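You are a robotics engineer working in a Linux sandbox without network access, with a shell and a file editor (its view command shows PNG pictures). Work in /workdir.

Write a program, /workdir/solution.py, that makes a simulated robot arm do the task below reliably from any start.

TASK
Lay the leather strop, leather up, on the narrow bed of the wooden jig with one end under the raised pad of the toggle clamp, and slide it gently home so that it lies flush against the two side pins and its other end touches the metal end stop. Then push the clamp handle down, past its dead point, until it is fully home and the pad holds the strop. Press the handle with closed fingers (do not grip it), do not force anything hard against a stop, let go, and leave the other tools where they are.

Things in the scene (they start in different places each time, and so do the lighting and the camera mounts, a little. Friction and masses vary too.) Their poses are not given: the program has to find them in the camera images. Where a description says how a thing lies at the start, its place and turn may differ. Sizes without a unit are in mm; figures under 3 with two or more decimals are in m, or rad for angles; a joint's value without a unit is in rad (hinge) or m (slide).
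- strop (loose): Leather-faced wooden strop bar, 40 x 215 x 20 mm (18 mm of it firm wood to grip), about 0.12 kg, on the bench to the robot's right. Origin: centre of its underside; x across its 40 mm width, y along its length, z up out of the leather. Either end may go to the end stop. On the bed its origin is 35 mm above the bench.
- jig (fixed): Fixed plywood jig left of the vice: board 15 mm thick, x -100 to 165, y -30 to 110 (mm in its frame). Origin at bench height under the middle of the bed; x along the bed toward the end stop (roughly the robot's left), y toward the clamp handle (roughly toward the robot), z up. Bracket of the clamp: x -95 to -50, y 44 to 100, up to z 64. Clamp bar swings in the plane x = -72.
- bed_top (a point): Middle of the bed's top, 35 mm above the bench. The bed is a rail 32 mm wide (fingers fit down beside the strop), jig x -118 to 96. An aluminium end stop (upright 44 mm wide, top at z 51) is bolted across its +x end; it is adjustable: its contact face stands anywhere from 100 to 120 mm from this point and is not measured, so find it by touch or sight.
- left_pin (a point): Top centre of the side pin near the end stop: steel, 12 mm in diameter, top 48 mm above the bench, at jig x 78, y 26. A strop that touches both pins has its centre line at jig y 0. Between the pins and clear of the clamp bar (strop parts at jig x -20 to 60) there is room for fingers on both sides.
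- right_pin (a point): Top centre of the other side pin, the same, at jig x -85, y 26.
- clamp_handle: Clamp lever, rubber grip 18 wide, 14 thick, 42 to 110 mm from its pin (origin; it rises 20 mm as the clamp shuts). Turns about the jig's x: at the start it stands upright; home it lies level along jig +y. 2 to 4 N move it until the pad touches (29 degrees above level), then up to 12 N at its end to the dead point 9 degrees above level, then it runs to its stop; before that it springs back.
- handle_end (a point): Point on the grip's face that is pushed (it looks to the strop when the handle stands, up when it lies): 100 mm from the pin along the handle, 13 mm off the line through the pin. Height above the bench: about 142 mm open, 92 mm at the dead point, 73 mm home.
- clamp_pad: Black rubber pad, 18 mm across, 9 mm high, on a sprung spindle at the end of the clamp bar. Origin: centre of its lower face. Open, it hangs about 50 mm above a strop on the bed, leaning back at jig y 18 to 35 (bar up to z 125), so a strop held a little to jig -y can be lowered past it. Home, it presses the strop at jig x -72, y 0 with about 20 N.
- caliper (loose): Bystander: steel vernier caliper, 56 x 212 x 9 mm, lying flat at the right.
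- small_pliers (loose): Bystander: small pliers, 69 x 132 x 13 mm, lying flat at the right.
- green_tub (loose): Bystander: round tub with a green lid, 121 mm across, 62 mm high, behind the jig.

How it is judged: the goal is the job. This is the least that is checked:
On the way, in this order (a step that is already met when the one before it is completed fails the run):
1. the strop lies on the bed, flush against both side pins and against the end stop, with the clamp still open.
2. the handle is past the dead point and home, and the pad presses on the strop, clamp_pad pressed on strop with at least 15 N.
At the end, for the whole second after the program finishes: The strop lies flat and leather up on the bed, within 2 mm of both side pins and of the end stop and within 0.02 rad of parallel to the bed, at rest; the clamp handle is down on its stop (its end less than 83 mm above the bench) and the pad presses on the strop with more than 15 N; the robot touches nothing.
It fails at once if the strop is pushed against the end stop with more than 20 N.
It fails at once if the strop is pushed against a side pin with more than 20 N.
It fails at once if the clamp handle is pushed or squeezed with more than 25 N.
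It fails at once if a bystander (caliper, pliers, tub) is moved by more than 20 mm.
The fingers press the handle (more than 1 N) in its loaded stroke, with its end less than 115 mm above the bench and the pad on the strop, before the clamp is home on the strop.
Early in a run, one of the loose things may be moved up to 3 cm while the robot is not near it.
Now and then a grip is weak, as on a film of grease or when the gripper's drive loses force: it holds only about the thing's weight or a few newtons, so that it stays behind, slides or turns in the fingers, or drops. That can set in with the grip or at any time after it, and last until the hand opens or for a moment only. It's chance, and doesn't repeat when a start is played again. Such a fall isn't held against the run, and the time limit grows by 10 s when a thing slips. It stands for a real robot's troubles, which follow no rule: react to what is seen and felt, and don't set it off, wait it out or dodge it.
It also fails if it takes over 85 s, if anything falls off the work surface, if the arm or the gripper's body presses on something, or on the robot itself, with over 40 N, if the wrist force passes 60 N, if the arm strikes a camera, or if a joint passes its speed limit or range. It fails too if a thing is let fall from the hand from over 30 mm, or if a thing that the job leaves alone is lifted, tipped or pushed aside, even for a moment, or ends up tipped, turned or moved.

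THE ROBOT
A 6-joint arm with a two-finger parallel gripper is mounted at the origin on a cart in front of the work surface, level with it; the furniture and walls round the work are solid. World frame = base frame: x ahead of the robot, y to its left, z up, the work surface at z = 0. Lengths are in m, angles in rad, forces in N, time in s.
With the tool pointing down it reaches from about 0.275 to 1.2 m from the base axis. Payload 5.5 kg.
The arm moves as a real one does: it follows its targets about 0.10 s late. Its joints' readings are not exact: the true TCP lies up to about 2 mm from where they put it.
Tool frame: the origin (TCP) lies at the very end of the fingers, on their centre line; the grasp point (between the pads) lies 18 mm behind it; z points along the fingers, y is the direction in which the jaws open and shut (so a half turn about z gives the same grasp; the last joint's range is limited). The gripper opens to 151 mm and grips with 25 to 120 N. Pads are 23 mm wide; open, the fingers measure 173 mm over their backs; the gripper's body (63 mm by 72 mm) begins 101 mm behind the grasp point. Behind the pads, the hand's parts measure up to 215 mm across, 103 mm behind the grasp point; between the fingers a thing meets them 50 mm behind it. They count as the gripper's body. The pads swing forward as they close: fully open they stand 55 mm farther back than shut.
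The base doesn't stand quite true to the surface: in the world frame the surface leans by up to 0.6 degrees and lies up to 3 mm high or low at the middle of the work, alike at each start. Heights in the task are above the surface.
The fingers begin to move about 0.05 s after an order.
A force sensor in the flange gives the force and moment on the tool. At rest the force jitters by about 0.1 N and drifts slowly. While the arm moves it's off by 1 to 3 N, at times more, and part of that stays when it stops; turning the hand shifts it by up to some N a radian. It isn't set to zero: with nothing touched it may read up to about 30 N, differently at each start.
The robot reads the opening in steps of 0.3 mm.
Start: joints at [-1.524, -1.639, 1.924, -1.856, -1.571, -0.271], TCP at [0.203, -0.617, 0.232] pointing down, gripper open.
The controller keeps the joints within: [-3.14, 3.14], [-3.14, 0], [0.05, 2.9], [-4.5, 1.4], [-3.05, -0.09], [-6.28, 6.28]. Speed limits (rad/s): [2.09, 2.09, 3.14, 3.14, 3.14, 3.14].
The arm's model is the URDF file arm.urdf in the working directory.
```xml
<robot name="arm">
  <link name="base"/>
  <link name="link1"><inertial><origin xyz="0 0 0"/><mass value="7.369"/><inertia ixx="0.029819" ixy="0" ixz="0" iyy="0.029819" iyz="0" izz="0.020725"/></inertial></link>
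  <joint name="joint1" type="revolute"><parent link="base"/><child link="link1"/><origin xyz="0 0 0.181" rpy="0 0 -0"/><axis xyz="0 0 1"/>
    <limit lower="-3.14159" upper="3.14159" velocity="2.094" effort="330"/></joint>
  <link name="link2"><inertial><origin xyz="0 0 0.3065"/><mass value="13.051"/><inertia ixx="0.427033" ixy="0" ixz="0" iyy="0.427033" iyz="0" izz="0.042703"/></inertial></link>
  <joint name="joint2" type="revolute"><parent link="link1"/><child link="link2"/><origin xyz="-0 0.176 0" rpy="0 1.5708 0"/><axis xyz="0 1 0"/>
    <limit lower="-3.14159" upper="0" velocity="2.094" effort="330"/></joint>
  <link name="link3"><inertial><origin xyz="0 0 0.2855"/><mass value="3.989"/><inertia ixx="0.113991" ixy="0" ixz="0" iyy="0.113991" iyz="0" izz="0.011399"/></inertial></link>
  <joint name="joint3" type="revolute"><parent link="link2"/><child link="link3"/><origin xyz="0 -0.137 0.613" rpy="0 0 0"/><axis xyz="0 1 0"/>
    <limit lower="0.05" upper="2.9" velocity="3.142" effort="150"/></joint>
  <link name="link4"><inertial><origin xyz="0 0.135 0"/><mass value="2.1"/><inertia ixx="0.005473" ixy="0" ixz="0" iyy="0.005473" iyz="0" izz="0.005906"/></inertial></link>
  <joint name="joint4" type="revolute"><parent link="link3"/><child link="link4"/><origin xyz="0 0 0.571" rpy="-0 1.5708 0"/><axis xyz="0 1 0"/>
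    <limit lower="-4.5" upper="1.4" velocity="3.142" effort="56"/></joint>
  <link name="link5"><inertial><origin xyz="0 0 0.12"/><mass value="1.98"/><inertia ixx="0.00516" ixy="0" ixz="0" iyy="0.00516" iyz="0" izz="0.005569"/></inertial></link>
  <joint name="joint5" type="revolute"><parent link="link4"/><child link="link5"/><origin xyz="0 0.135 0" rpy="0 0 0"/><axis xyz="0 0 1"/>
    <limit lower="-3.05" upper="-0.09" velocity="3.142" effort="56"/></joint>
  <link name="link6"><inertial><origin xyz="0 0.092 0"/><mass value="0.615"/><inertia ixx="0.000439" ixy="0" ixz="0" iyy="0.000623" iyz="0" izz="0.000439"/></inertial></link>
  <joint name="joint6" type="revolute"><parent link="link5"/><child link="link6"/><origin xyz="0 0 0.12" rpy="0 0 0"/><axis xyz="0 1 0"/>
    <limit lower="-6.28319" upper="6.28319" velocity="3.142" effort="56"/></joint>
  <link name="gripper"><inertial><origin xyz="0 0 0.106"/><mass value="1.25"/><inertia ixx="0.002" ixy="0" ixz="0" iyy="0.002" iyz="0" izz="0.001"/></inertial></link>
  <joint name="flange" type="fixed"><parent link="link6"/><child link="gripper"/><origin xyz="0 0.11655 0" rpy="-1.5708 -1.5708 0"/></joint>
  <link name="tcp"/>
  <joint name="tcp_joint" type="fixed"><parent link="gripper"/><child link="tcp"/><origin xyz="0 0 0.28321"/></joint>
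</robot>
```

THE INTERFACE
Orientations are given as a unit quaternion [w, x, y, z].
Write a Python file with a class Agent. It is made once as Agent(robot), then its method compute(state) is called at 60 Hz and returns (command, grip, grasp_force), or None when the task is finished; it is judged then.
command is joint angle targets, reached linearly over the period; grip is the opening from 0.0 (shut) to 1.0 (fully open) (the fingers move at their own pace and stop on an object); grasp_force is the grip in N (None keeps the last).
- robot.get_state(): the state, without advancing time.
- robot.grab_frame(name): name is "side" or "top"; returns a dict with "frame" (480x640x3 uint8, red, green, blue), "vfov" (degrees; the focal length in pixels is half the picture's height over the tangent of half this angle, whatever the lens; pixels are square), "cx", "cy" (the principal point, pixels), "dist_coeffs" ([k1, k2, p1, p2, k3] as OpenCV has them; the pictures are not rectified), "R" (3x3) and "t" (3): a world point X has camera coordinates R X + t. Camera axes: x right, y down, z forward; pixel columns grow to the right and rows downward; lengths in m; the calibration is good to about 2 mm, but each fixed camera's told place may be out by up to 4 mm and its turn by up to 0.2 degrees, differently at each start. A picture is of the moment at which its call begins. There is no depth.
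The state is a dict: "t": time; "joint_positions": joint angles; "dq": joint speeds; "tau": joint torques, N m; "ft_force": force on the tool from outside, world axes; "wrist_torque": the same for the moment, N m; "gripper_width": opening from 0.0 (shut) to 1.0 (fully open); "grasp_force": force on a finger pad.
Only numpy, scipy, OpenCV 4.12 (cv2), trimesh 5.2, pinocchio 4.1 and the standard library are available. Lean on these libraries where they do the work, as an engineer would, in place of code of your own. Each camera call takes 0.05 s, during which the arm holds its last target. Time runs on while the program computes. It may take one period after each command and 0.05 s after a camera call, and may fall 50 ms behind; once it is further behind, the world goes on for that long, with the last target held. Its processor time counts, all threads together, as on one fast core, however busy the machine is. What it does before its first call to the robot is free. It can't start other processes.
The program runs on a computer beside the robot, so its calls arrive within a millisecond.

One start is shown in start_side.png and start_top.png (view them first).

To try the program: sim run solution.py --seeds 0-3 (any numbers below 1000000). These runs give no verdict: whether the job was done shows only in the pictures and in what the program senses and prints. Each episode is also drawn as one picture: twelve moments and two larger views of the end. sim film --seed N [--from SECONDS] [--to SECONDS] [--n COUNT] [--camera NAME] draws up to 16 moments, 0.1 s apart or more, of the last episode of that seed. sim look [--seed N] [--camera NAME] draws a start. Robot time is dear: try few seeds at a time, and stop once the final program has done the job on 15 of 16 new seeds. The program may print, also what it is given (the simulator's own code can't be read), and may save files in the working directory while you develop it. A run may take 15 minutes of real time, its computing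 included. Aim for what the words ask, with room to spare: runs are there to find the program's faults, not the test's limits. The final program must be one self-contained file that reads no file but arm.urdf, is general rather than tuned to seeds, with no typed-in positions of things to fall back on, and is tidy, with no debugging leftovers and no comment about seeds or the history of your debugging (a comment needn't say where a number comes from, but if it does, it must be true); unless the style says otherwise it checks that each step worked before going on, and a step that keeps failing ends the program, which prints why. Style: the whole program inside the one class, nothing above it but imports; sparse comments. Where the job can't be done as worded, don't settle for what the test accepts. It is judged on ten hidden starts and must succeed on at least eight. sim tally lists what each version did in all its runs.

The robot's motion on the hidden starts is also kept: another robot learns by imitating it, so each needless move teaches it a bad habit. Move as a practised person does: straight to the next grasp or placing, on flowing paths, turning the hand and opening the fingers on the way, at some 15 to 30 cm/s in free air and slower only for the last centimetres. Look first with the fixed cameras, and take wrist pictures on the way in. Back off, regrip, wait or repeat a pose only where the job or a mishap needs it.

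View /workdir/start_side.png

View /workdir/start_top.png

```bash
cd /workdir; ls -la; cat arm.urdf | head -50; sim --help; nproc; which python python3; python3 -c "import matplotlib"
```

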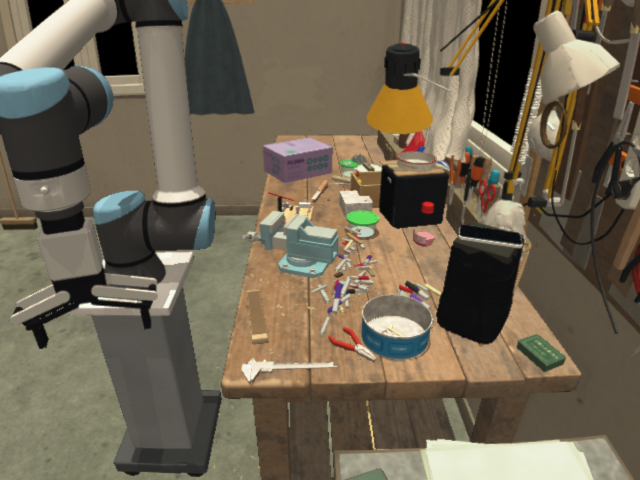

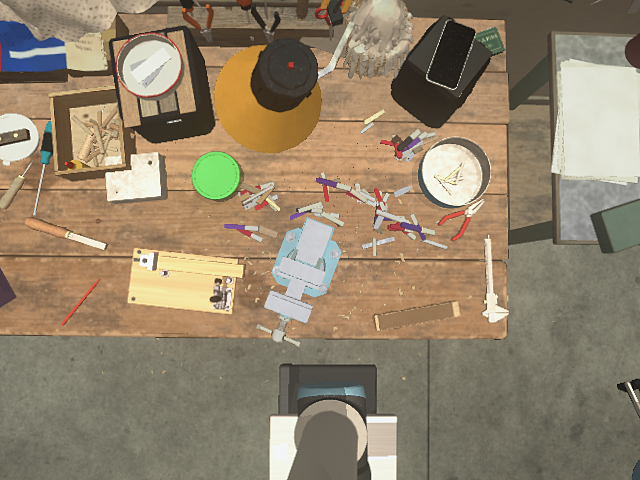

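```text
total 852
drwxr-xr-x  3 agent agent   4096 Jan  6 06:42 .
drwxr-xr-x 23 root  root    4096 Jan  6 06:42 ..
-rw-r--r--  1 agent agent   2863 Jan  1  1970 arm.urdf
drwxr-xr-x  2 agent agent   4096 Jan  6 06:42 pics
-rw-r--r--  1 agent agent 391646 Jan  1  1970 start_side.png
-rw-r--r--  1 agent agent 460459 Jan  1  1970 start_top.png
<robot name="arm">
  <link name="base"/>
  <link name="link1"><inertial><origin xyz="0 0 0"/><mass value="7.369"/><inertia ixx="0.029819" ixy="0" ixz="0" iyy="0.029819" iyz="0" izz="0.020725"/></inertial></link>
  <joint name="joint1" type="revolute"><parent link="base"/><child link="link1"/><origin xyz="0 0 0.181" rpy="0 0 -0"/><axis xyz="0 0 1"/>
    <limit lower="-3.14159" upper="3.14159" velocity="2.094" effort="330"/></joint>
  <link name="link2"><inertial><origin xyz="0 0 0.3065"/><mass value="13.051"/><inertia ixx="0.427033" ixy="0" ixz="0" iyy="0.427033" iyz="0" izz="0.042703"/></inertial></link>
  <joint name="joint2" type="revolute"><parent link="link1"/><child link="link2"/><origin xyz="-0 0.176 0" rpy="0 1.5708 0"/><axis xyz="0 1 0"/>
    <limit lower="-3.14159" upper="0" velocity="2.094" effort="330"/></joint>
  <link name="link3"><inertial><origin xyz="0 0 0.2855"/><mass value="3.989"/><inertia ixx="0.113991" ixy="0" ixz="0" iyy="0.113991" iyz="0" izz="0.011399"/></inertial></link>
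  <joint name="joint3" type="revolute"><parent link="link2"/><child link="link3"/><origin xyz="0 -0.137 0.613" rpy="0 0 0"/><axis xyz="0 1 0"/>
    <limit lower="0.05" upper="2.9" velocity="3.142" effort="150"/></joint>
  <link name="link4"><inertial><origin xyz="0 0.135 0"/><mass value="2.1"/><inertia ixx="0.005473" ixy="0" ixz="0" iyy="0.005473" iyz="0" izz="0.005906"/></inertial></link>
  <joint name="joint4" type="revolute"><parent link="link3"/><child link="link4"/><origin xyz="0 0 0.571" rpy="-0 1.5708 0"/><axis xyz="0 1 0"/>
    <limit lower="-4.5" upper="1.4" velocity="3.142" effort="56"/></joint>
  <link name="link5"><inertial><origin xyz="0 0 0.12"/><mass value="1.98"/><inertia ixx="0.00516" ixy="0" ixz="0" iyy="0.00516" iyz="0" izz="0.005569"/></inertial></link>
  <joint name="joint5" type="revolute"><parent link="link4"/><child link="link5"/><origin xyz="0 0.135 0" rpy="0 0 0"/><axis xyz="0 0 1"/>
    <limit lower="-3.05" upper="-0.09" velocity="3.142" effort="56"/></joint>
  <link name="link6"><inertial><origin xyz="0 0.092 0"/><mass value="0.615"/><inertia ixx="0.000439" ixy="0" ixz="0" iyy="0.000623" iyz="0" izz="0.000439"/></inertial></link>
  <joint name="joint6" type="revolute"><parent link="link5"/><child link="link6"/><origin xyz="0 0 0.12" rpy="0 0 0"/><axis xyz="0 1 0"/>
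    <limit lower="-6.28319" upper="6.28319" velocity="3.142" effort="56"/></joint>
  <link name="gripper"><inertial><origin xyz="0 0 0.106"/><mass value="1.25"/><inertia ixx="0.002" ixy="0" ixz="0" iyy="0.002" iyz="0" izz="0.001"/></inertial></link>
  <joint name="flange" type="fixed"><parent link="link6"/><child link="gripper"/><origin xyz="0 0.11655 0" rpy="-1.5708 -1.5708 0"/></joint>
  <link name="tcp"/>
  <joint name="tcp_joint" type="fixed"><parent link="gripper"/><child link="tcp"/><origin xyz="0 0 0.28321"/></joint>
</robot>usage: sim [-h] {run,look,film,tally} ...

positional arguments:
  {run,look,film,tally}

options:
  -h, --help            show this help message and exit
4
/bin/python
/bin/python3
Traceback (most recent call last):
  File "<string>", line 1, in <module>
    import matplotlib
ModuleNotFoundError: No module named 'matplotlib'
```

```bash
cd /workdir; for c in run look film tally; do sim $c --help; done; ls pics; python3 -c "
import cv2
a=cv2.imread('start_top.png');cv2.imwrite('/tmp/a.png',cv2.resize(a[230:350,115:275],None,fx=7,fy=7,interpolation=cv2.INTER_CUBIC))
a=cv2.imread('start_side.png');cv2.imwrite('/tmp/b.png',cv2.resize(a[170:380,220:380],None,fx=6,fy=6,interpolation=cv2.INTER_CUBIC))
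"
```

View /tmp/a.png

View /tmp/b.png

```text
usage: sim run [-h] [--seeds SEEDS] [--film] program

positional arguments:
  program

options:
  -h, --help     show this help message and exit
  --seeds SEEDS
  --film
usage: sim look [-h] [--seed SEED] [--camera CAMERA]

options:
  -h, --help       show this help message and exit
  --seed SEED
  --camera CAMERA
usage: sim film [-h] [--seed SEED] [--from START] [--to STOP] [--n N]
                [--camera CAMERA]

options:
  -h, --help       show this help message and exit
  --seed SEED
  --from START
  --to STOP
  --n N
  --camera CAMERA
usage: sim tally [-h] [program]

positional arguments:
  program

options:
  -h, --help  show this help message and exit
```

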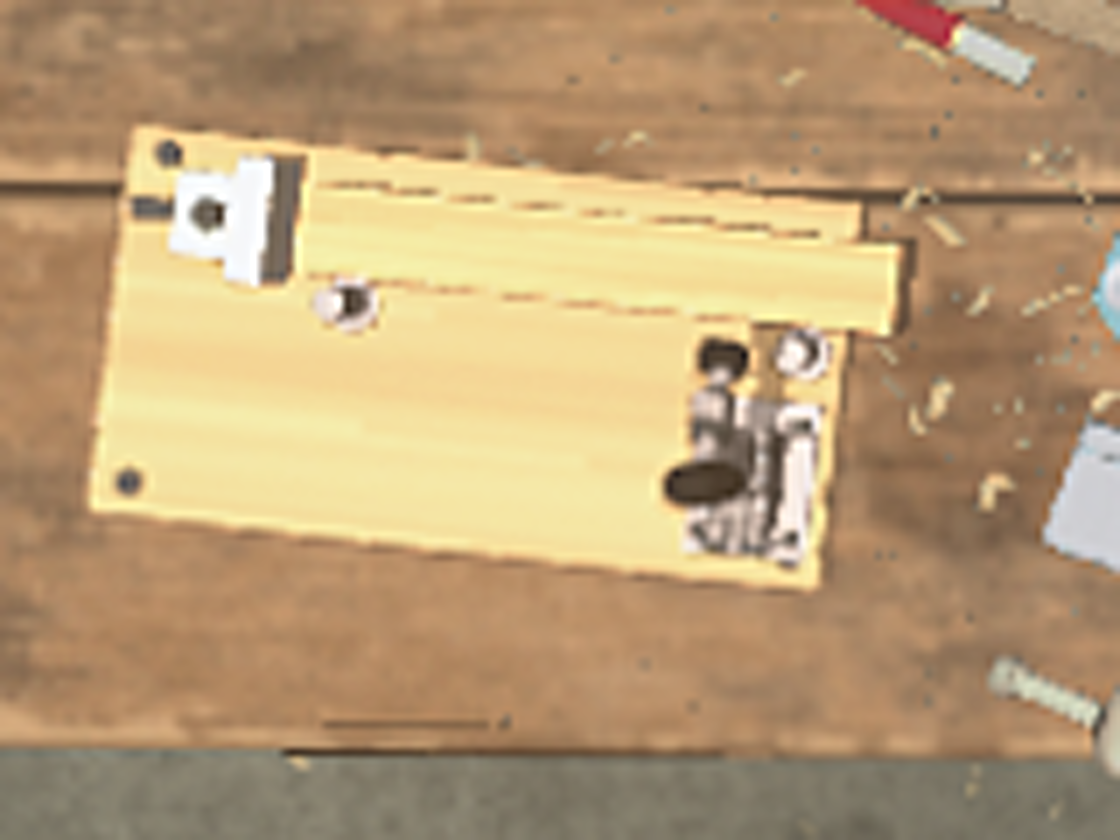

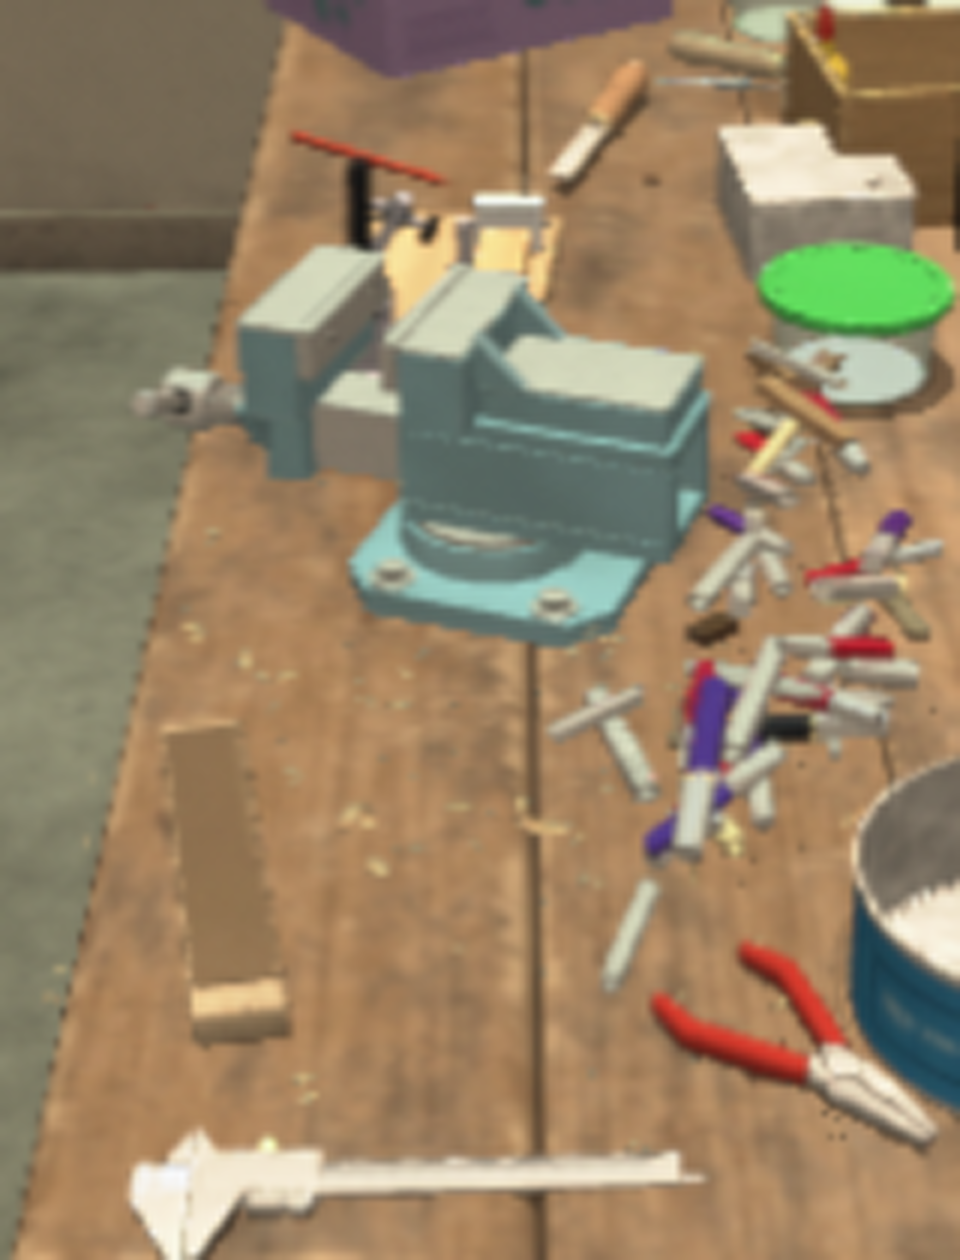

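```bash
cd /workdir; mkdir -p dev; cat > cap.py <<'E'
import numpy as np, pickle, glob
class Agent:
    def __init__(s, robot):
        s.r=robot
    def compute(s, st):
        d={n:s.r.grab_frame(n) for n in ('top','side')}
        d['st']=st
        k=len(glob.glob('dev/cap*.pkl'))
        pickle.dump(d,open('dev/cap%02d.pkl'%k,'wb'))
        print(k, st['ft_force'], st['wrist_torque'], st['gripper_width'])
        return None
E
time sim run cap.py --seeds 0-11; ls dev pics; python3 -c "
import pickle
for k in range(2):
  d=pickle.load(open('dev/cap%02d.pkl'%k,'rb'))
  for n in ('top','side'):
    f=d[n]; print({a:b for a,b in f.items() if a!='frame'}); import numpy as np; print(-np.array(f['R']).T@f['t'])
  print(d['st'])
"
```

```text
seed 0: ran (1.51 s, 0.11 s of it while the program computed)
  peaks (forces smoothed over 0.04 s; joint_speed as a share of its limit): {'wrist_N': 0.04, 'joint_speed': 0.0}
  printed:
    0 [  8.1259579   15.77400866 -26.43140973] [ 0.53226751 -0.02345505  0.15045244] 1.0005039787798409
seed 1: ran (1.4 s)
  peaks (forces smoothed over 0.04 s; joint_speed as a share of its limit): {'wrist_N': 0.04, 'joint_speed': 0.0}
  printed:
    3 [  2.39208721 -14.92665566  -6.81269705] [ 0.04568814 -0.00441418  0.03714849] 1.0005039787798409
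seed 2: ran (1.4 s)
  peaks (forces smoothed over 0.04 s; joint_speed as a share of its limit): {'wrist_N': 0.04, 'joint_speed': 0.0}
  printed:
    1 [ -0.60616291  -5.77938396 -22.65313689] [ 0.11994394 -0.34282145  0.08537771] 1.0005039787798409
seed 3: ran (1.4 s)
  peaks (forces smoothed over 0.04 s; joint_speed as a share of its limit): {'wrist_N': 0.04, 'joint_speed': 0.0}
  printed:
    2 [ 7.41162165 -0.08858572  0.577333  ] [-0.01195265 -0.09408964  0.06572381] 1.0005039787798409
seed 4: ran (1.4 s)
  peaks (forces smoothed over 0.04 s; joint_speed as a share of its limit): {'wrist_N': 0.04, 'joint_speed': 0.0}
  printed:
    4 [-18.37919103  -1.48372324  -5.59016733] [-0.08181763  0.50541386  0.14725517] 1.0005039787798409
seed 5: ran (1.4 s)
  peaks (forces smoothed over 0.04 s; joint_speed as a share of its limit): {'wrist_N': 0.04, 'joint_speed': 0.0}
  printed:
    5 [  3.67446792 -18.57698715  -3.60891771] [-1.26838166 -0.14100196 -0.57355111] 1.0005039787798409
seed 6: ran (1.4 s)
  peaks (forces smoothed over 0.04 s; joint_speed as a share of its limit): {'wrist_N': 0.04, 'joint_speed': 0.0}
  printed:
    6 [-8.29838862 20.94178027  2.34409122] [ 0.64785527  0.317357   -0.59562406] 1.0005039787798409
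seed 7: ran (1.4 s)
  peaks (forces smoothed over 0.04 s; joint_speed as a share of its limit): {'wrist_N': 0.04, 'joint_speed': 0.0}
  printed:
    7 [  4.39146163 -14.71699885   1.64817997] [-0.34211704 -0.12198333 -0.14303222] 1.0005039787798409
seed 8: ran (1.4 s)
  peaks (forces smoothed over 0.04 s; joint_speed as a share of its limit): {'wrist_N': 0.04, 'joint_speed': 0.0}
  printed:
    8 [-0.28743005  0.85252513 13.25746848] [ 0.21445582 -0.06747683  0.01072929] 1.0005039787798409
seed 9: ran (1.52 s, 0.12 s of it while the program computed)
  peaks (forces smoothed over 0.04 s; joint_speed as a share of its limit): {'wrist_N': 0.04, 'joint_speed': 0.0}
  printed:
    11 [ -8.21809157  -5.50200244 -11.78159868] [-0.16844707  0.03258105  0.09816776] 1.0005039787798409
seed 10: ran (1.4 s)
  peaks (forces smoothed over 0.04 s; joint_speed as a share of its limit): {'wrist_N': 0.04, 'joint_speed': 0.0}
  printed:
    9 [ 5.22376865 27.26375209 15.88847288] [-0.32474562  0.63268429 -0.97043871] 1.0005039787798409
seed 11: ran (1.4 s)
  peaks (forces smoothed over 0.04 s; joint_speed as a share of its limit): {'wrist_N': 0.04, 'joint_speed': 0.0}
  printed:
    10 [-12.28899176   7.81387788  -9.34644604] [ 0.05728069  0.00323872 -0.06756496] 1.0005039787798409
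12 run
dev:
cap00.pkl
cap01.pkl
cap02.pkl
cap03.pkl
cap04.pkl
cap05.pkl
cap06.pkl
cap07.pkl
cap08.pkl
cap09.pkl
cap10.pkl
cap11.pkl

pics:
{'vfov': 44.85765314661195, 'cx': 327.5430168974887, 'cy': 237.34867580038403, 'dist_coeffs': array([-0.06333919,  0.        ,  0.        ,  0.        ,  0.        ]), 'R': array([[ 0.00410736, -0.9999564 ,  0.00838607],
       [-0.99794099, -0.00463557, -0.06397095],
       [ 0.06400703, -0.00810605, -0.99791653]]), 't': array([0.04298198, 0.60016278, 1.4438393 ])}
[0.50633463 0.05746603 1.47886363]
{'vfov': 57.04842134034543, 'cx': 315.82623258562444, 'cy': 234.5114864254271, 'dist_coeffs': array([-0.09884309,  0.        ,  0.        ,  0.        ,  0.        ]), 'R': array([[ 0.99738641, -0.06983126, -0.01854596],
       [-0.04890581, -0.46354542, -0.88472248],
       [ 0.05318438,  0.88331718, -0.46574906]]), 't': array([-0.57216316,  0.13574131,  1.30961265])}
[ 0.50765536 -1.13383595  0.71943293]
{'t': 0.0, 'joint_positions': array([-1.52400922, -1.63870492,  1.92421745, -1.85629647, -1.5708002 ,
       -0.27102412]), 'dq': array([ 0.00126543, -0.00081267, -0.00202189, -0.00178473, -0.00126556,
       -0.00049986]), 'tau': array([ 2.41966677e-01, -4.06613384e+01, -4.71075322e+01, -4.51858481e+00,
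       -2.54277999e-03,  2.04536501e-03]), 'ft_force': array([  8.1259579 ,  15.77400866, -26.43140973]), 'wrist_torque': array([ 0.53226751, -0.02345505,  0.15045244]), 'grasp_force': 0.0, 'gripper_width': 1.0005039787798409}
{'vfov': 44.85765314661195, 'cx': 327.5430168974887, 'cy': 237.34867580038403, 'dist_coeffs': array([-0.06333919,  0.        ,  0.        ,  0.        ,  0.        ]), 'R': array([[-0.02910296, -0.99957295,  0.0026324 ],
       [-0.9977285 ,  0.02888899, -0.0608544 ],
       [ 0.06075236, -0.00439746, -0.99814318]]), 't': array([0.04999125, 0.58228239, 1.47014864])}
[0.49309963 0.03961327 1.50272169]
{'vfov': 57.04842134034543, 'cx': 315.82623258562444, 'cy': 234.5114864254271, 'dist_coeffs': array([-0.09884309,  0.        ,  0.        ,  0.        ,  0.        ]), 'R': array([[ 0.99799265, -0.0615245 , -0.01501385],
       [-0.04172901, -0.46051407, -0.88667101],
       [ 0.0476379 ,  0.88551766, -0.46215701]]), 't': array([-0.58739259,  0.15311142,  1.32032652])}
[ 0.52970508 -1.13480152  0.73713859]
{'t': 0.0, 'joint_positions': array([-1.52398302, -1.6386943 ,  1.92420905, -1.85629752, -1.5708092 ,
       -0.27098562]), 'dq': array([-0.0009986 , -0.00119233,  0.00251973,  0.00037048,  0.00272798,
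       -0.00253944]), 'tau': array([ 2.41983106e-01, -4.06713664e+01, -4.71077110e+01, -4.51867598e+00,
       -2.12781813e-03, -3.07811093e-03]), 'ft_force': array([ -0.60616291,  -5.77938396, -22.65313689]), 'wrist_torque': array([ 0.11994394, -0.34282145,  0.08537771]), 'grasp_force': 0.0, 'gripper_width': 1.0005039787798409}

real	1m20.395s
user	0m0.047s
sys	0m0.009s
```

```bash
cd /workdir; cat > dev/u.py <<'E'
import pickle,numpy as np,cv2
def load(k): return pickle.load(open('/workdir/dev/cap%02d.pkl'%k,'rb'))
def proj(f,P):
    c=P@np.array(f['R']).T+f['t']; x=c[...,:2]/c[...,2:]
    r2=(x**2).sum(-1,keepdims=True); x=x*(1+f['dist_coeffs'][0]*r2)
    return x*240/np.tan(np.radians(f['vfov']/2))+[f['cx'],f['cy']]
def ortho(f,x0,x1,y0,y1,z,res):
    X,Y=np.meshgrid(np.arange(x1,x0,-res),np.arange(y1,y0,-res),indexing='ij')
    uv=proj(f,np.stack([X,Y,X*0+z],-1)).astype('f4')
    return cv2.remap(f['frame'],uv[...,0],uv[...,1],cv2.INTER_CUBIC)[...,::-1]
E
cd dev; python3 -c "
from u import *
ims=[ortho(load(k)['top'],.25,.65,-.5,.65,.015,.0016) for k in range(12)]
cv2.imwrite('/tmp/a.png',np.vstack([np.hstack(ims[i:i+2]) for i in range(0,12,2)]))
ims=[ortho(load(k)['top'],.28,.52,-.40,-.02,.02,.0008) for k in range(12)]
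cv2.imwrite('/tmp/b.png',np.vstack([np.hstack(ims[i:i+3]) for i in range(0,12,3)]))
"
```

View /tmp/a.png

View /tmp/b.png

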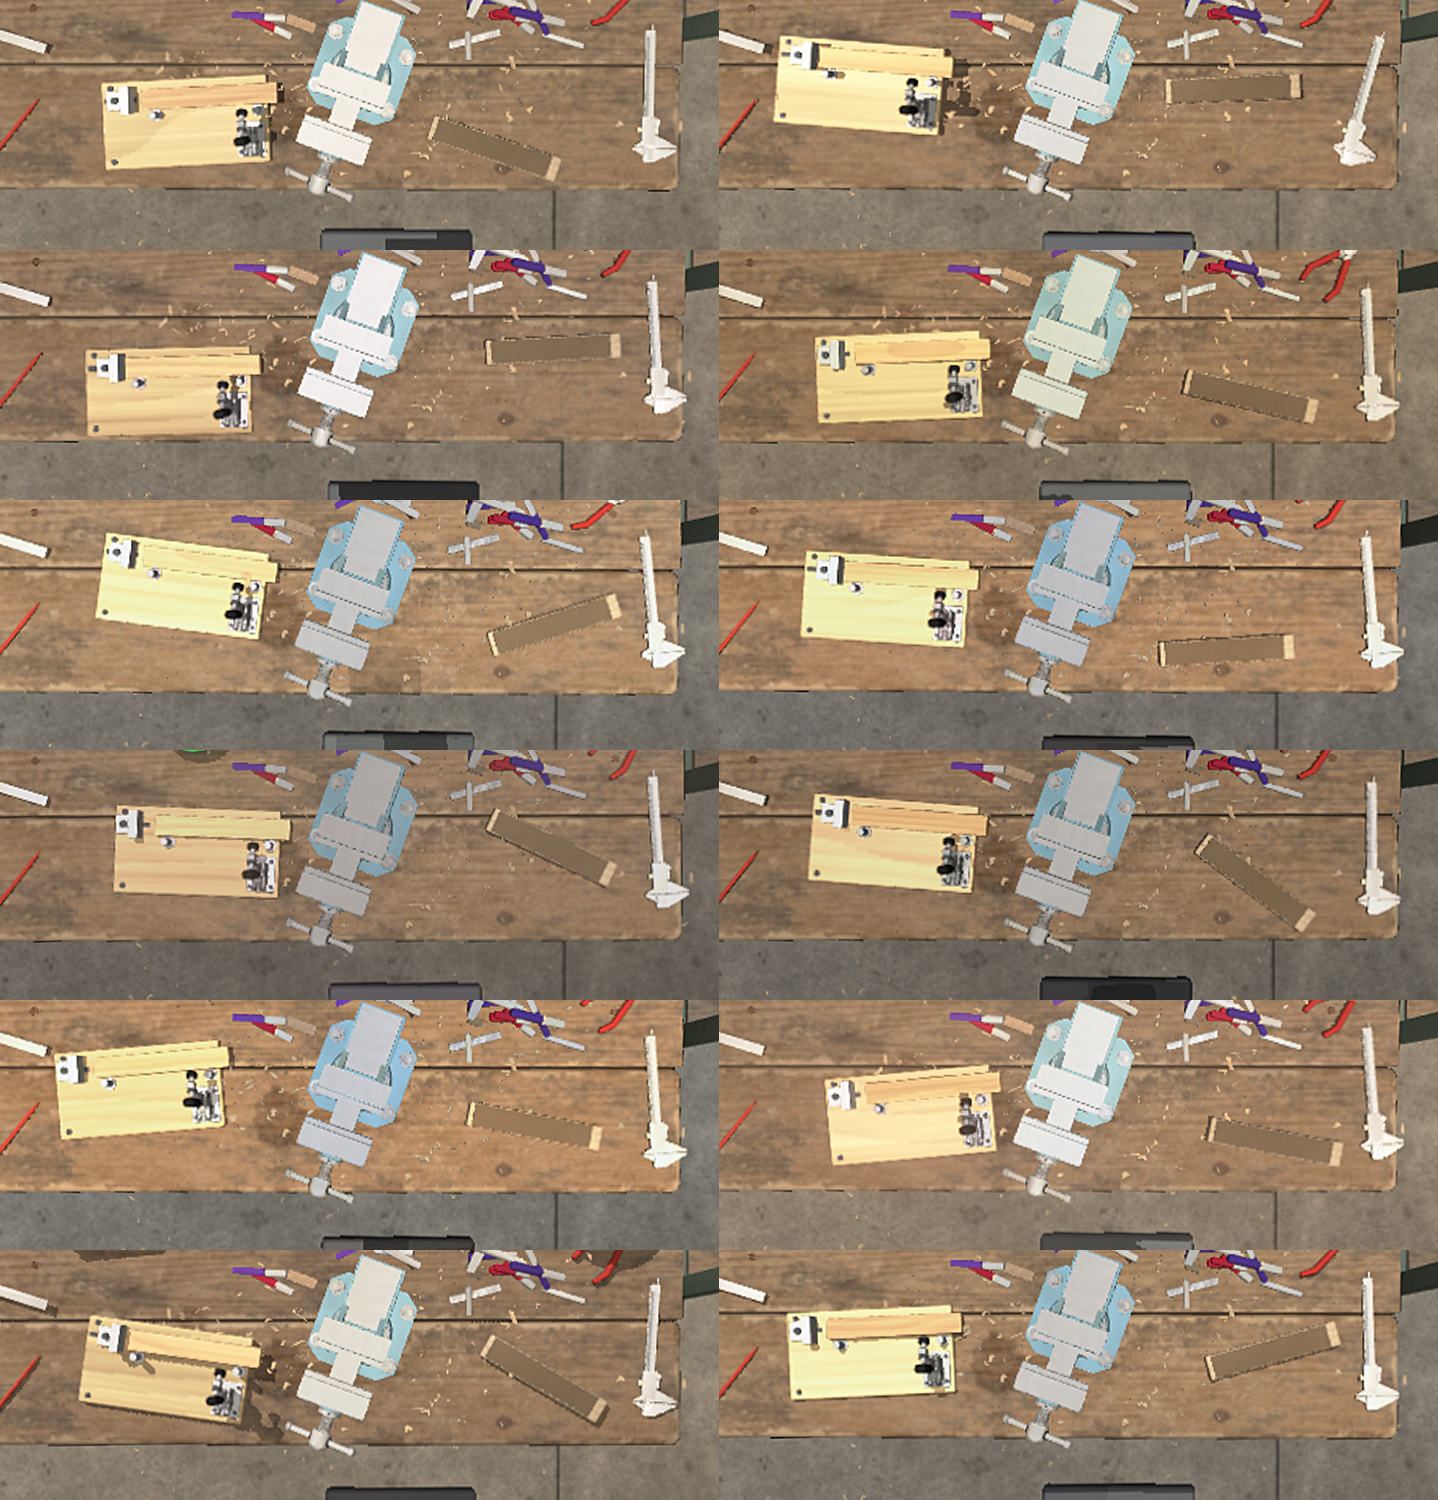

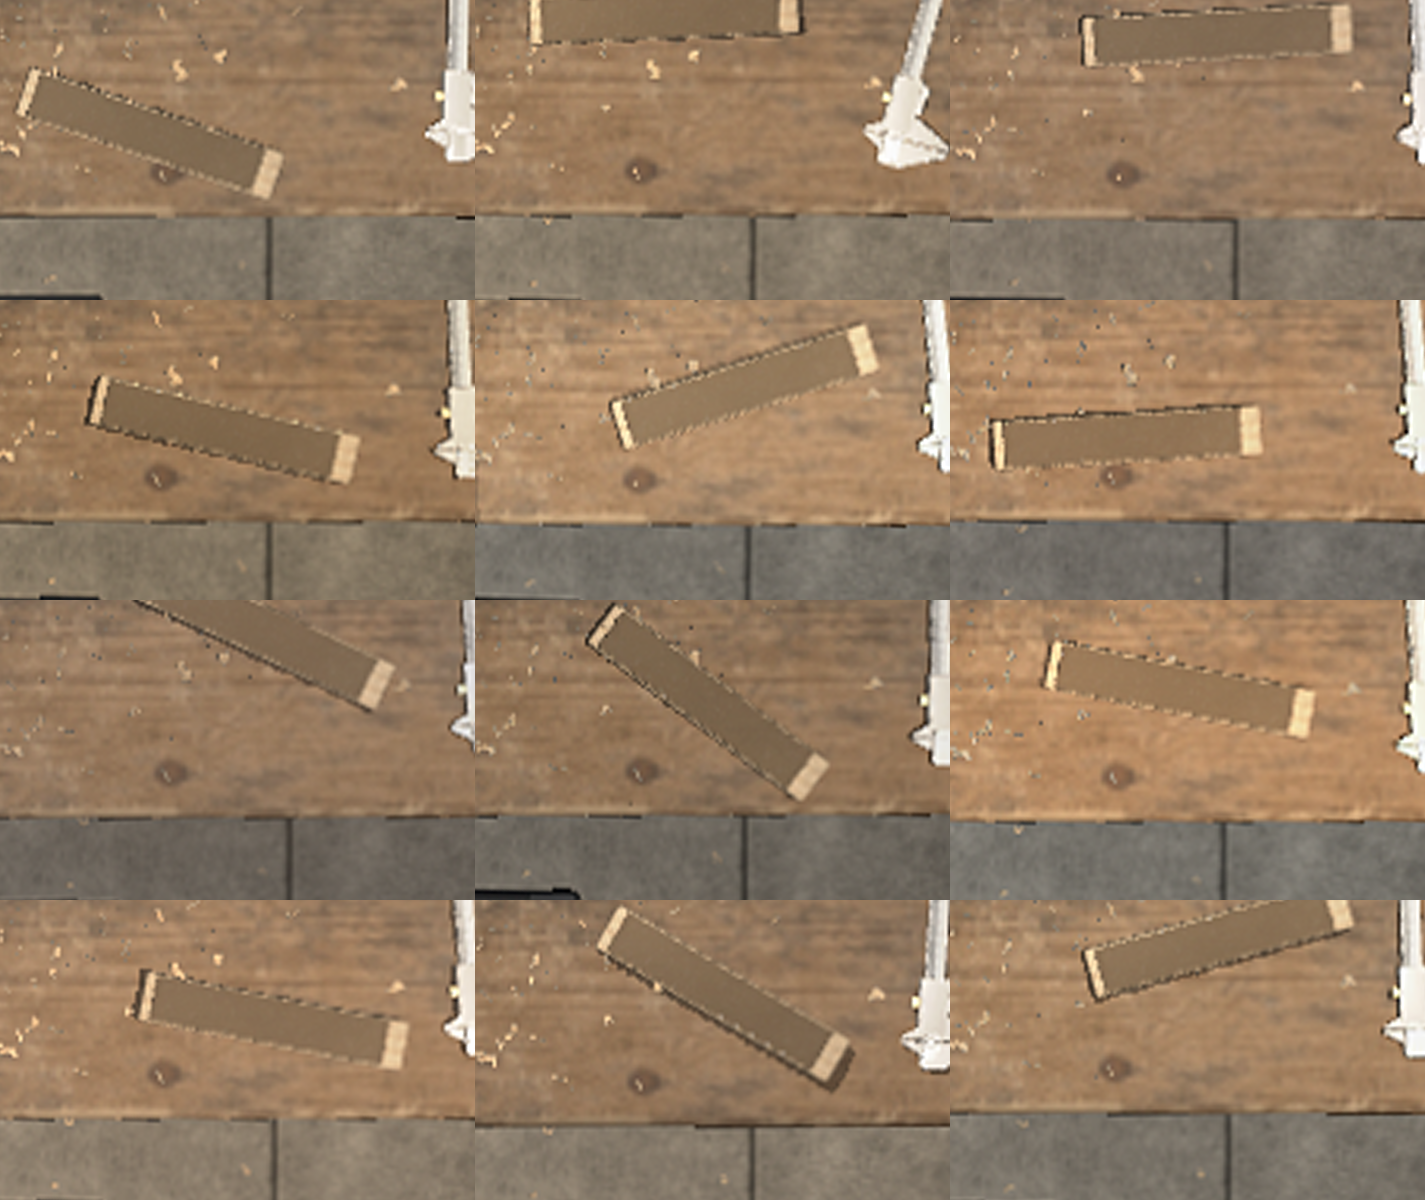

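```bash
cd /workdir; sim look --seed 0 --camera foo; sim look --seed 0; ls pics; cd dev;  python3 -c "
from u import *
ims=[ortho(load(k)['top'],.36,.61,.17,.58,.015,.0008) for k in range(12)]
cv2.imwrite('/tmp/b.png',np.vstack([np.hstack(ims[i:i+3]) for i in range(0,12,3)]))
ims=[cv2.resize(load(k)['side']['frame'][170:270,245:345,::-1],None,fx=4,fy=4,interpolation=cv2.INTER_CUBIC) for k in range(12)]
cv2.imwrite('/tmp/a.png',np.vstack([np.hstack(ims[i:i+4]) for i in range(0,12,4)]))
"
```

View /tmp/b.png

View /tmp/a.png

```text
picture: /workdir/pics/look_2.png
look_2.png
refused: cameras: side, top
```

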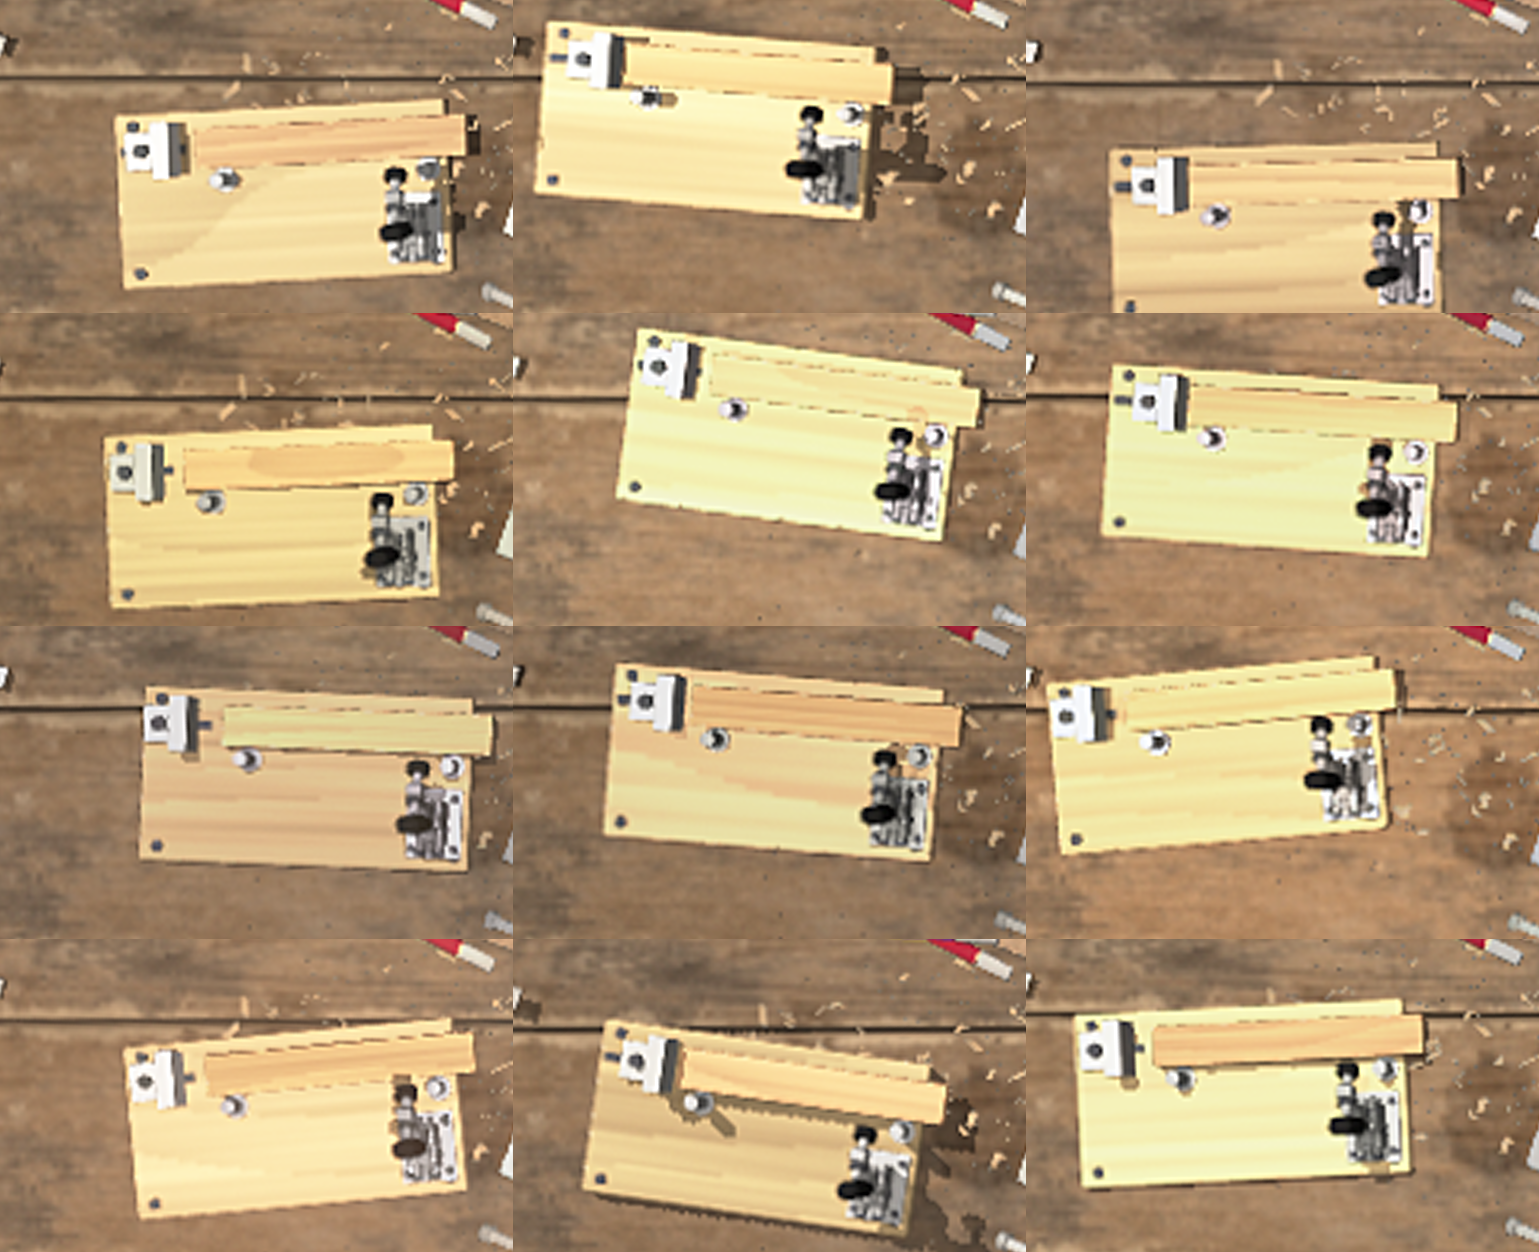

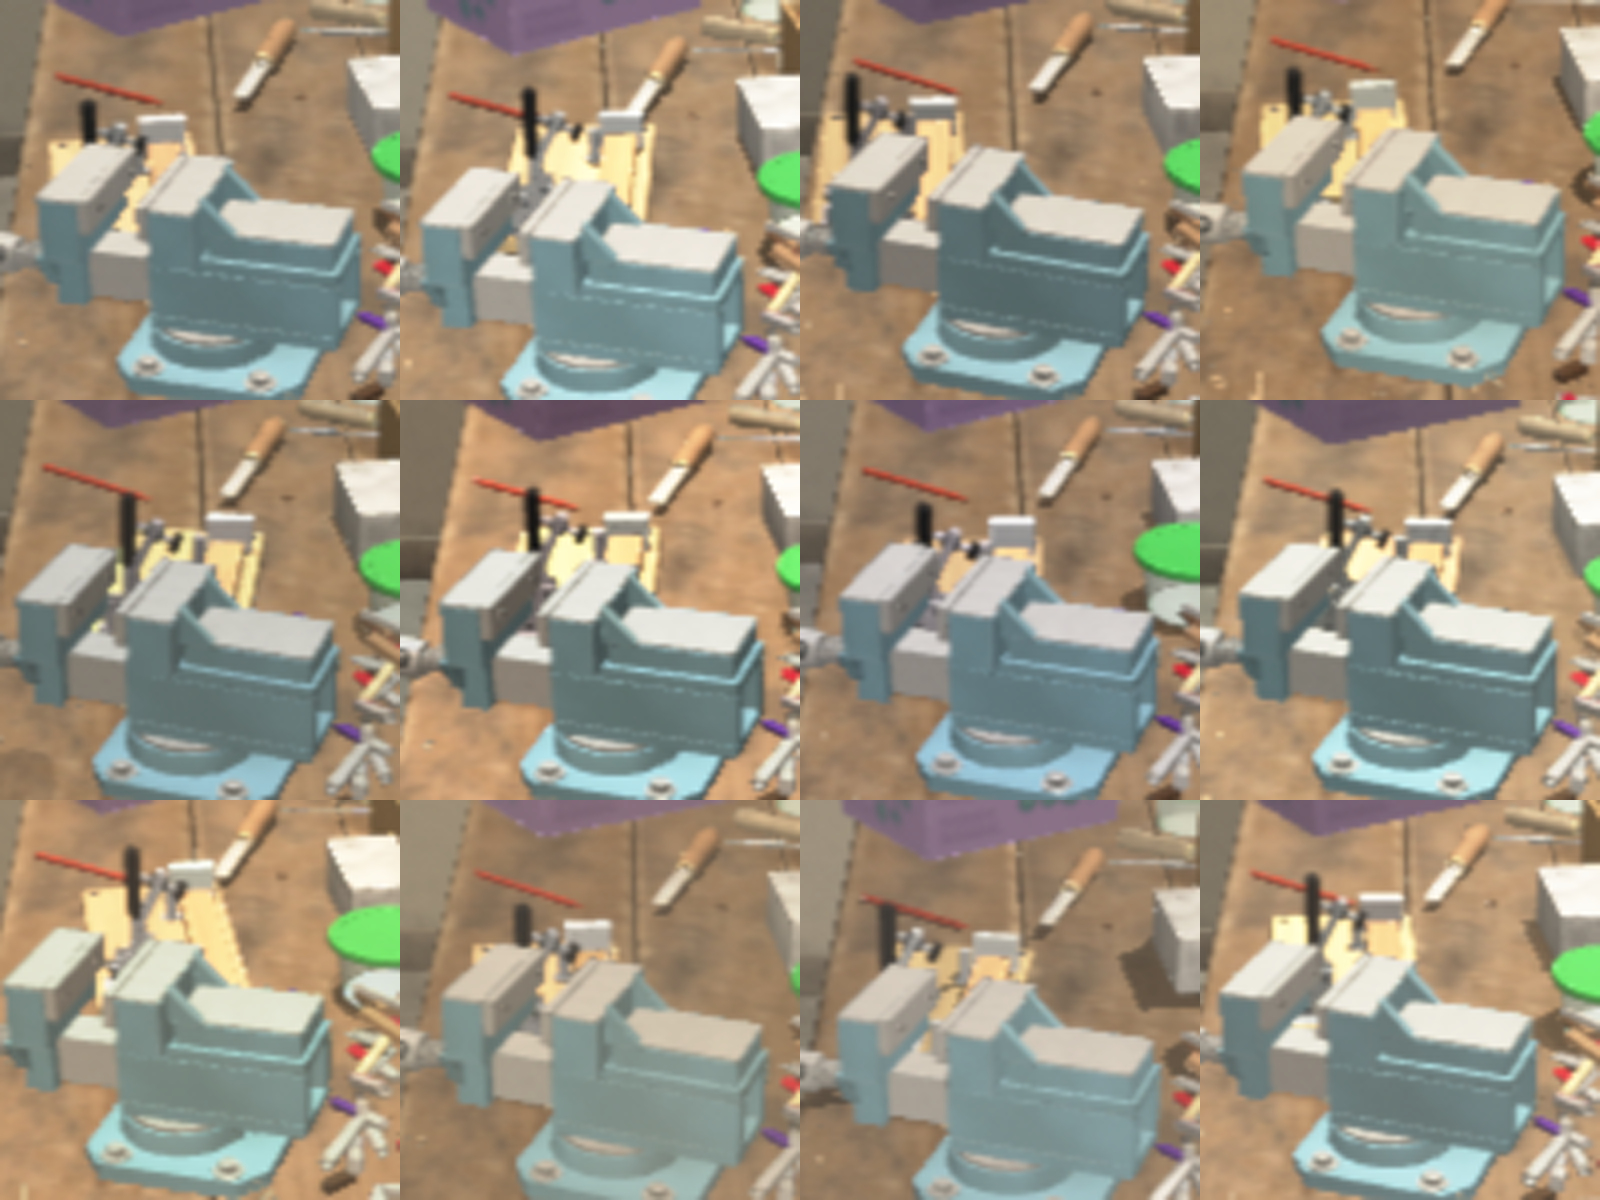

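```bash
cd /workdir/dev; cat > j.py <<'E'
from u import *
from scipy.optimize import least_squares
import time
def sample(f,P):
    uv=proj(f,P).astype('f4'); sh=uv.shape[:-1]
    uv=uv.reshape(-1,sh[-1],2)
    return cv2.remap(f['f'],uv,None,cv2.INTER_LINEAR).reshape(*sh,3)
def W(p,L):
    c,s=np.cos(p[2]),np.sin(p[2]);return L@np.array([[c,s,0],[-s,c,0],[0,0,1]])+[p[0],p[1],0]
def grid(xs,ys,z):
    X,Y=np.meshgrid(xs,ys,indexing='ij');return np.stack([X,Y,X*0+z],-1)
def jig(f):
    f['f']=f['frame'].astype('f4')
    res=.005;xs=np.arange(.2,.85,res);ys=np.arange(-.1,.8,res)
    im=sample(f,grid(xs,ys,.015))
    m=np.clip(np.minimum((im[...,0]+im[...,1])/2-150,(im[...,0]-im[...,2]-25)*2),0,40)/40
    best=(-9,)
    g=grid(np.arange(-40,41)*res,np.arange(-40,41)*res,0)
    for a in np.radians(np.arange(60,121,3)):
        l=W((0,0,-a),g);d=np.maximum(abs(l[...,0])-.1325,abs(l[...,1])-.07)
        ins=d<0;out=(d>0)&(d<.02)
        k=(ins/ins.sum()-out/out.sum()).astype('f4')
        s=cv2.filter2D(m.astype('f4'),-1,k,borderType=cv2.BORDER_CONSTANT)
        i,j=np.unravel_index(s.argmax(),s.shape)
        if s[i,j]>best[0]:best=(s[i,j],xs[i],ys[j],a)
    p=np.array(best[1:]);p[:2]=W(p,np.array([-.0325,-.04,0]))[:2]
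    E=[(x,.11,.015,0,1) for x in np.arange(-.04,.16,.004)]+[(x,-.03,.015,0,-1) for x in np.arange(-.09,.16,.004)]+[(.165,y,.015,1,0) for y in np.arange(.025,.105,.003)]+[(-.118,y,.035,-1,0) for y in np.arange(-.012,.013,.003)]
    E=np.array(E);L=E[:,:3];N=np.c_[E[:,3:],0*E[:,0]]
    for span in(.012,.005,.005):
        s=np.arange(-span,span+1e-6,.0005)
        pr=sample(f,W(p,L[:,None]+N[:,None]*s[:,None]))[...,1]
        gr=cv2.GaussianBlur(-np.gradient(pr,axis=1),(9,1),2)
        d=s[gr.argmax(1)]
        A=np.c_[N[:,:2],L[:,0]*N[:,1]-L[:,1]*N[:,0]]
        r=least_squares(lambda v:A@v-d,np.zeros(3),loss='soft_l1',f_scale=.0007)
        p=np.r_[W(p,np.r_[r.x[:2],0])[:2],p[2]+r.x[2]]
    return p,best[0],r.fun
if __name__=='__main__':
  ims=[];i2=[]
  for k in range(12):
    f=load(k)['top'];t=time.time();p,s,r=jig(f)
    print(k,p.round(4),round(float(s),2),round(time.time()-t,3),[round(1e3*np.median(x),2) for x in np.split(r,[50,113,140])],np.std(r).round(4))
    im=sample(f,W(p,grid(np.arange(.07,.17,.0004),np.arange(-.04,.05,.0004),.051))).astype('u1')[...,::-1].copy()
    for x in(.1,.11,.12,.13,.14): im[int((x-.07)/.0004),:30]=(0,0,255)
    ims.append(im)
    i2.append(sample(f,W(p,grid(np.arange(-.12,-.02,.0004),np.arange(0,.12,.0004),.152))))
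  cv2.imwrite('/tmp/a.png',np.vstack([np.hstack(ims[i:i+6]) for i in range(0,12,6)]))
  m=np.mean(i2,0).astype('u1')[...,::-1].copy()
  for y in range(0,300,25): m[:8,y]=(0,0,255)
  m[120,:]=(0,255,0)
  cv2.imwrite('/tmp/b.png',cv2.resize(m,None,fx=3,fy=3))
E
python3 j.py
```

View /tmp/a.png

View /tmp/b.png

```text
0 [0.4963 0.3225 1.6207] 0.76 0.656 [np.float64(0.99), np.float64(1.0), np.float64(0.48), np.float64(1.53)] 0.0006
1 [0.5508 0.3901 1.4865] 0.75 0.194 [np.float64(0.98), np.float64(0.52), np.float64(0.51), np.float64(1.99)] 0.0007
2 [0.465  0.3481 1.591 ] 0.77 0.171 [np.float64(2.01), np.float64(1.03), np.float64(0.52), np.float64(2.01)] 0.001
3 [0.4884 0.3314 1.6062] 0.73 0.194 [np.float64(1.54), np.float64(0.94), np.float64(0.51), np.float64(1.5)] 0.0008
4 [0.5479 0.3206 1.4388] 0.6 0.185 [np.float64(1.01), np.float64(0.98), np.float64(0.45), np.float64(3.05)] 0.0008
5 [0.5295 0.3488 1.5008] 0.71 0.189 [np.float64(1.49), np.float64(1.01), np.float64(0.48), np.float64(2.52)] 0.0008
6 [0.5264 0.3003 1.5308] 0.76 0.185 [np.float64(1.0), np.float64(1.0), np.float64(0.48), np.float64(2.02)] 0.0007
7 [0.5382 0.3355 1.4872] 0.76 0.187 [np.float64(1.46), np.float64(0.99), np.float64(0.51), np.float64(2.52)] 0.0008
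8 [0.549  0.3974 1.6525] 0.59 0.191 [np.float64(1.49), np.float64(0.99), np.float64(0.51), np.float64(2.44)] 0.0008
9 [0.5088 0.315  1.6593] 0.72 0.173 [np.float64(1.03), np.float64(0.99), np.float64(0.45), np.float64(1.52)] 0.0006
10 [0.4942 0.3471 1.426 ] 0.68 0.215 [np.float64(0.5), np.float64(1.0), np.float64(0.53), np.float64(2.45)] 0.0012
11 [0.5282 0.3764 1.6192] 0.7 0.172 [np.float64(1.01), np.float64(0.98), np.float64(0.48), np.float64(1.96)] 0.0006
```

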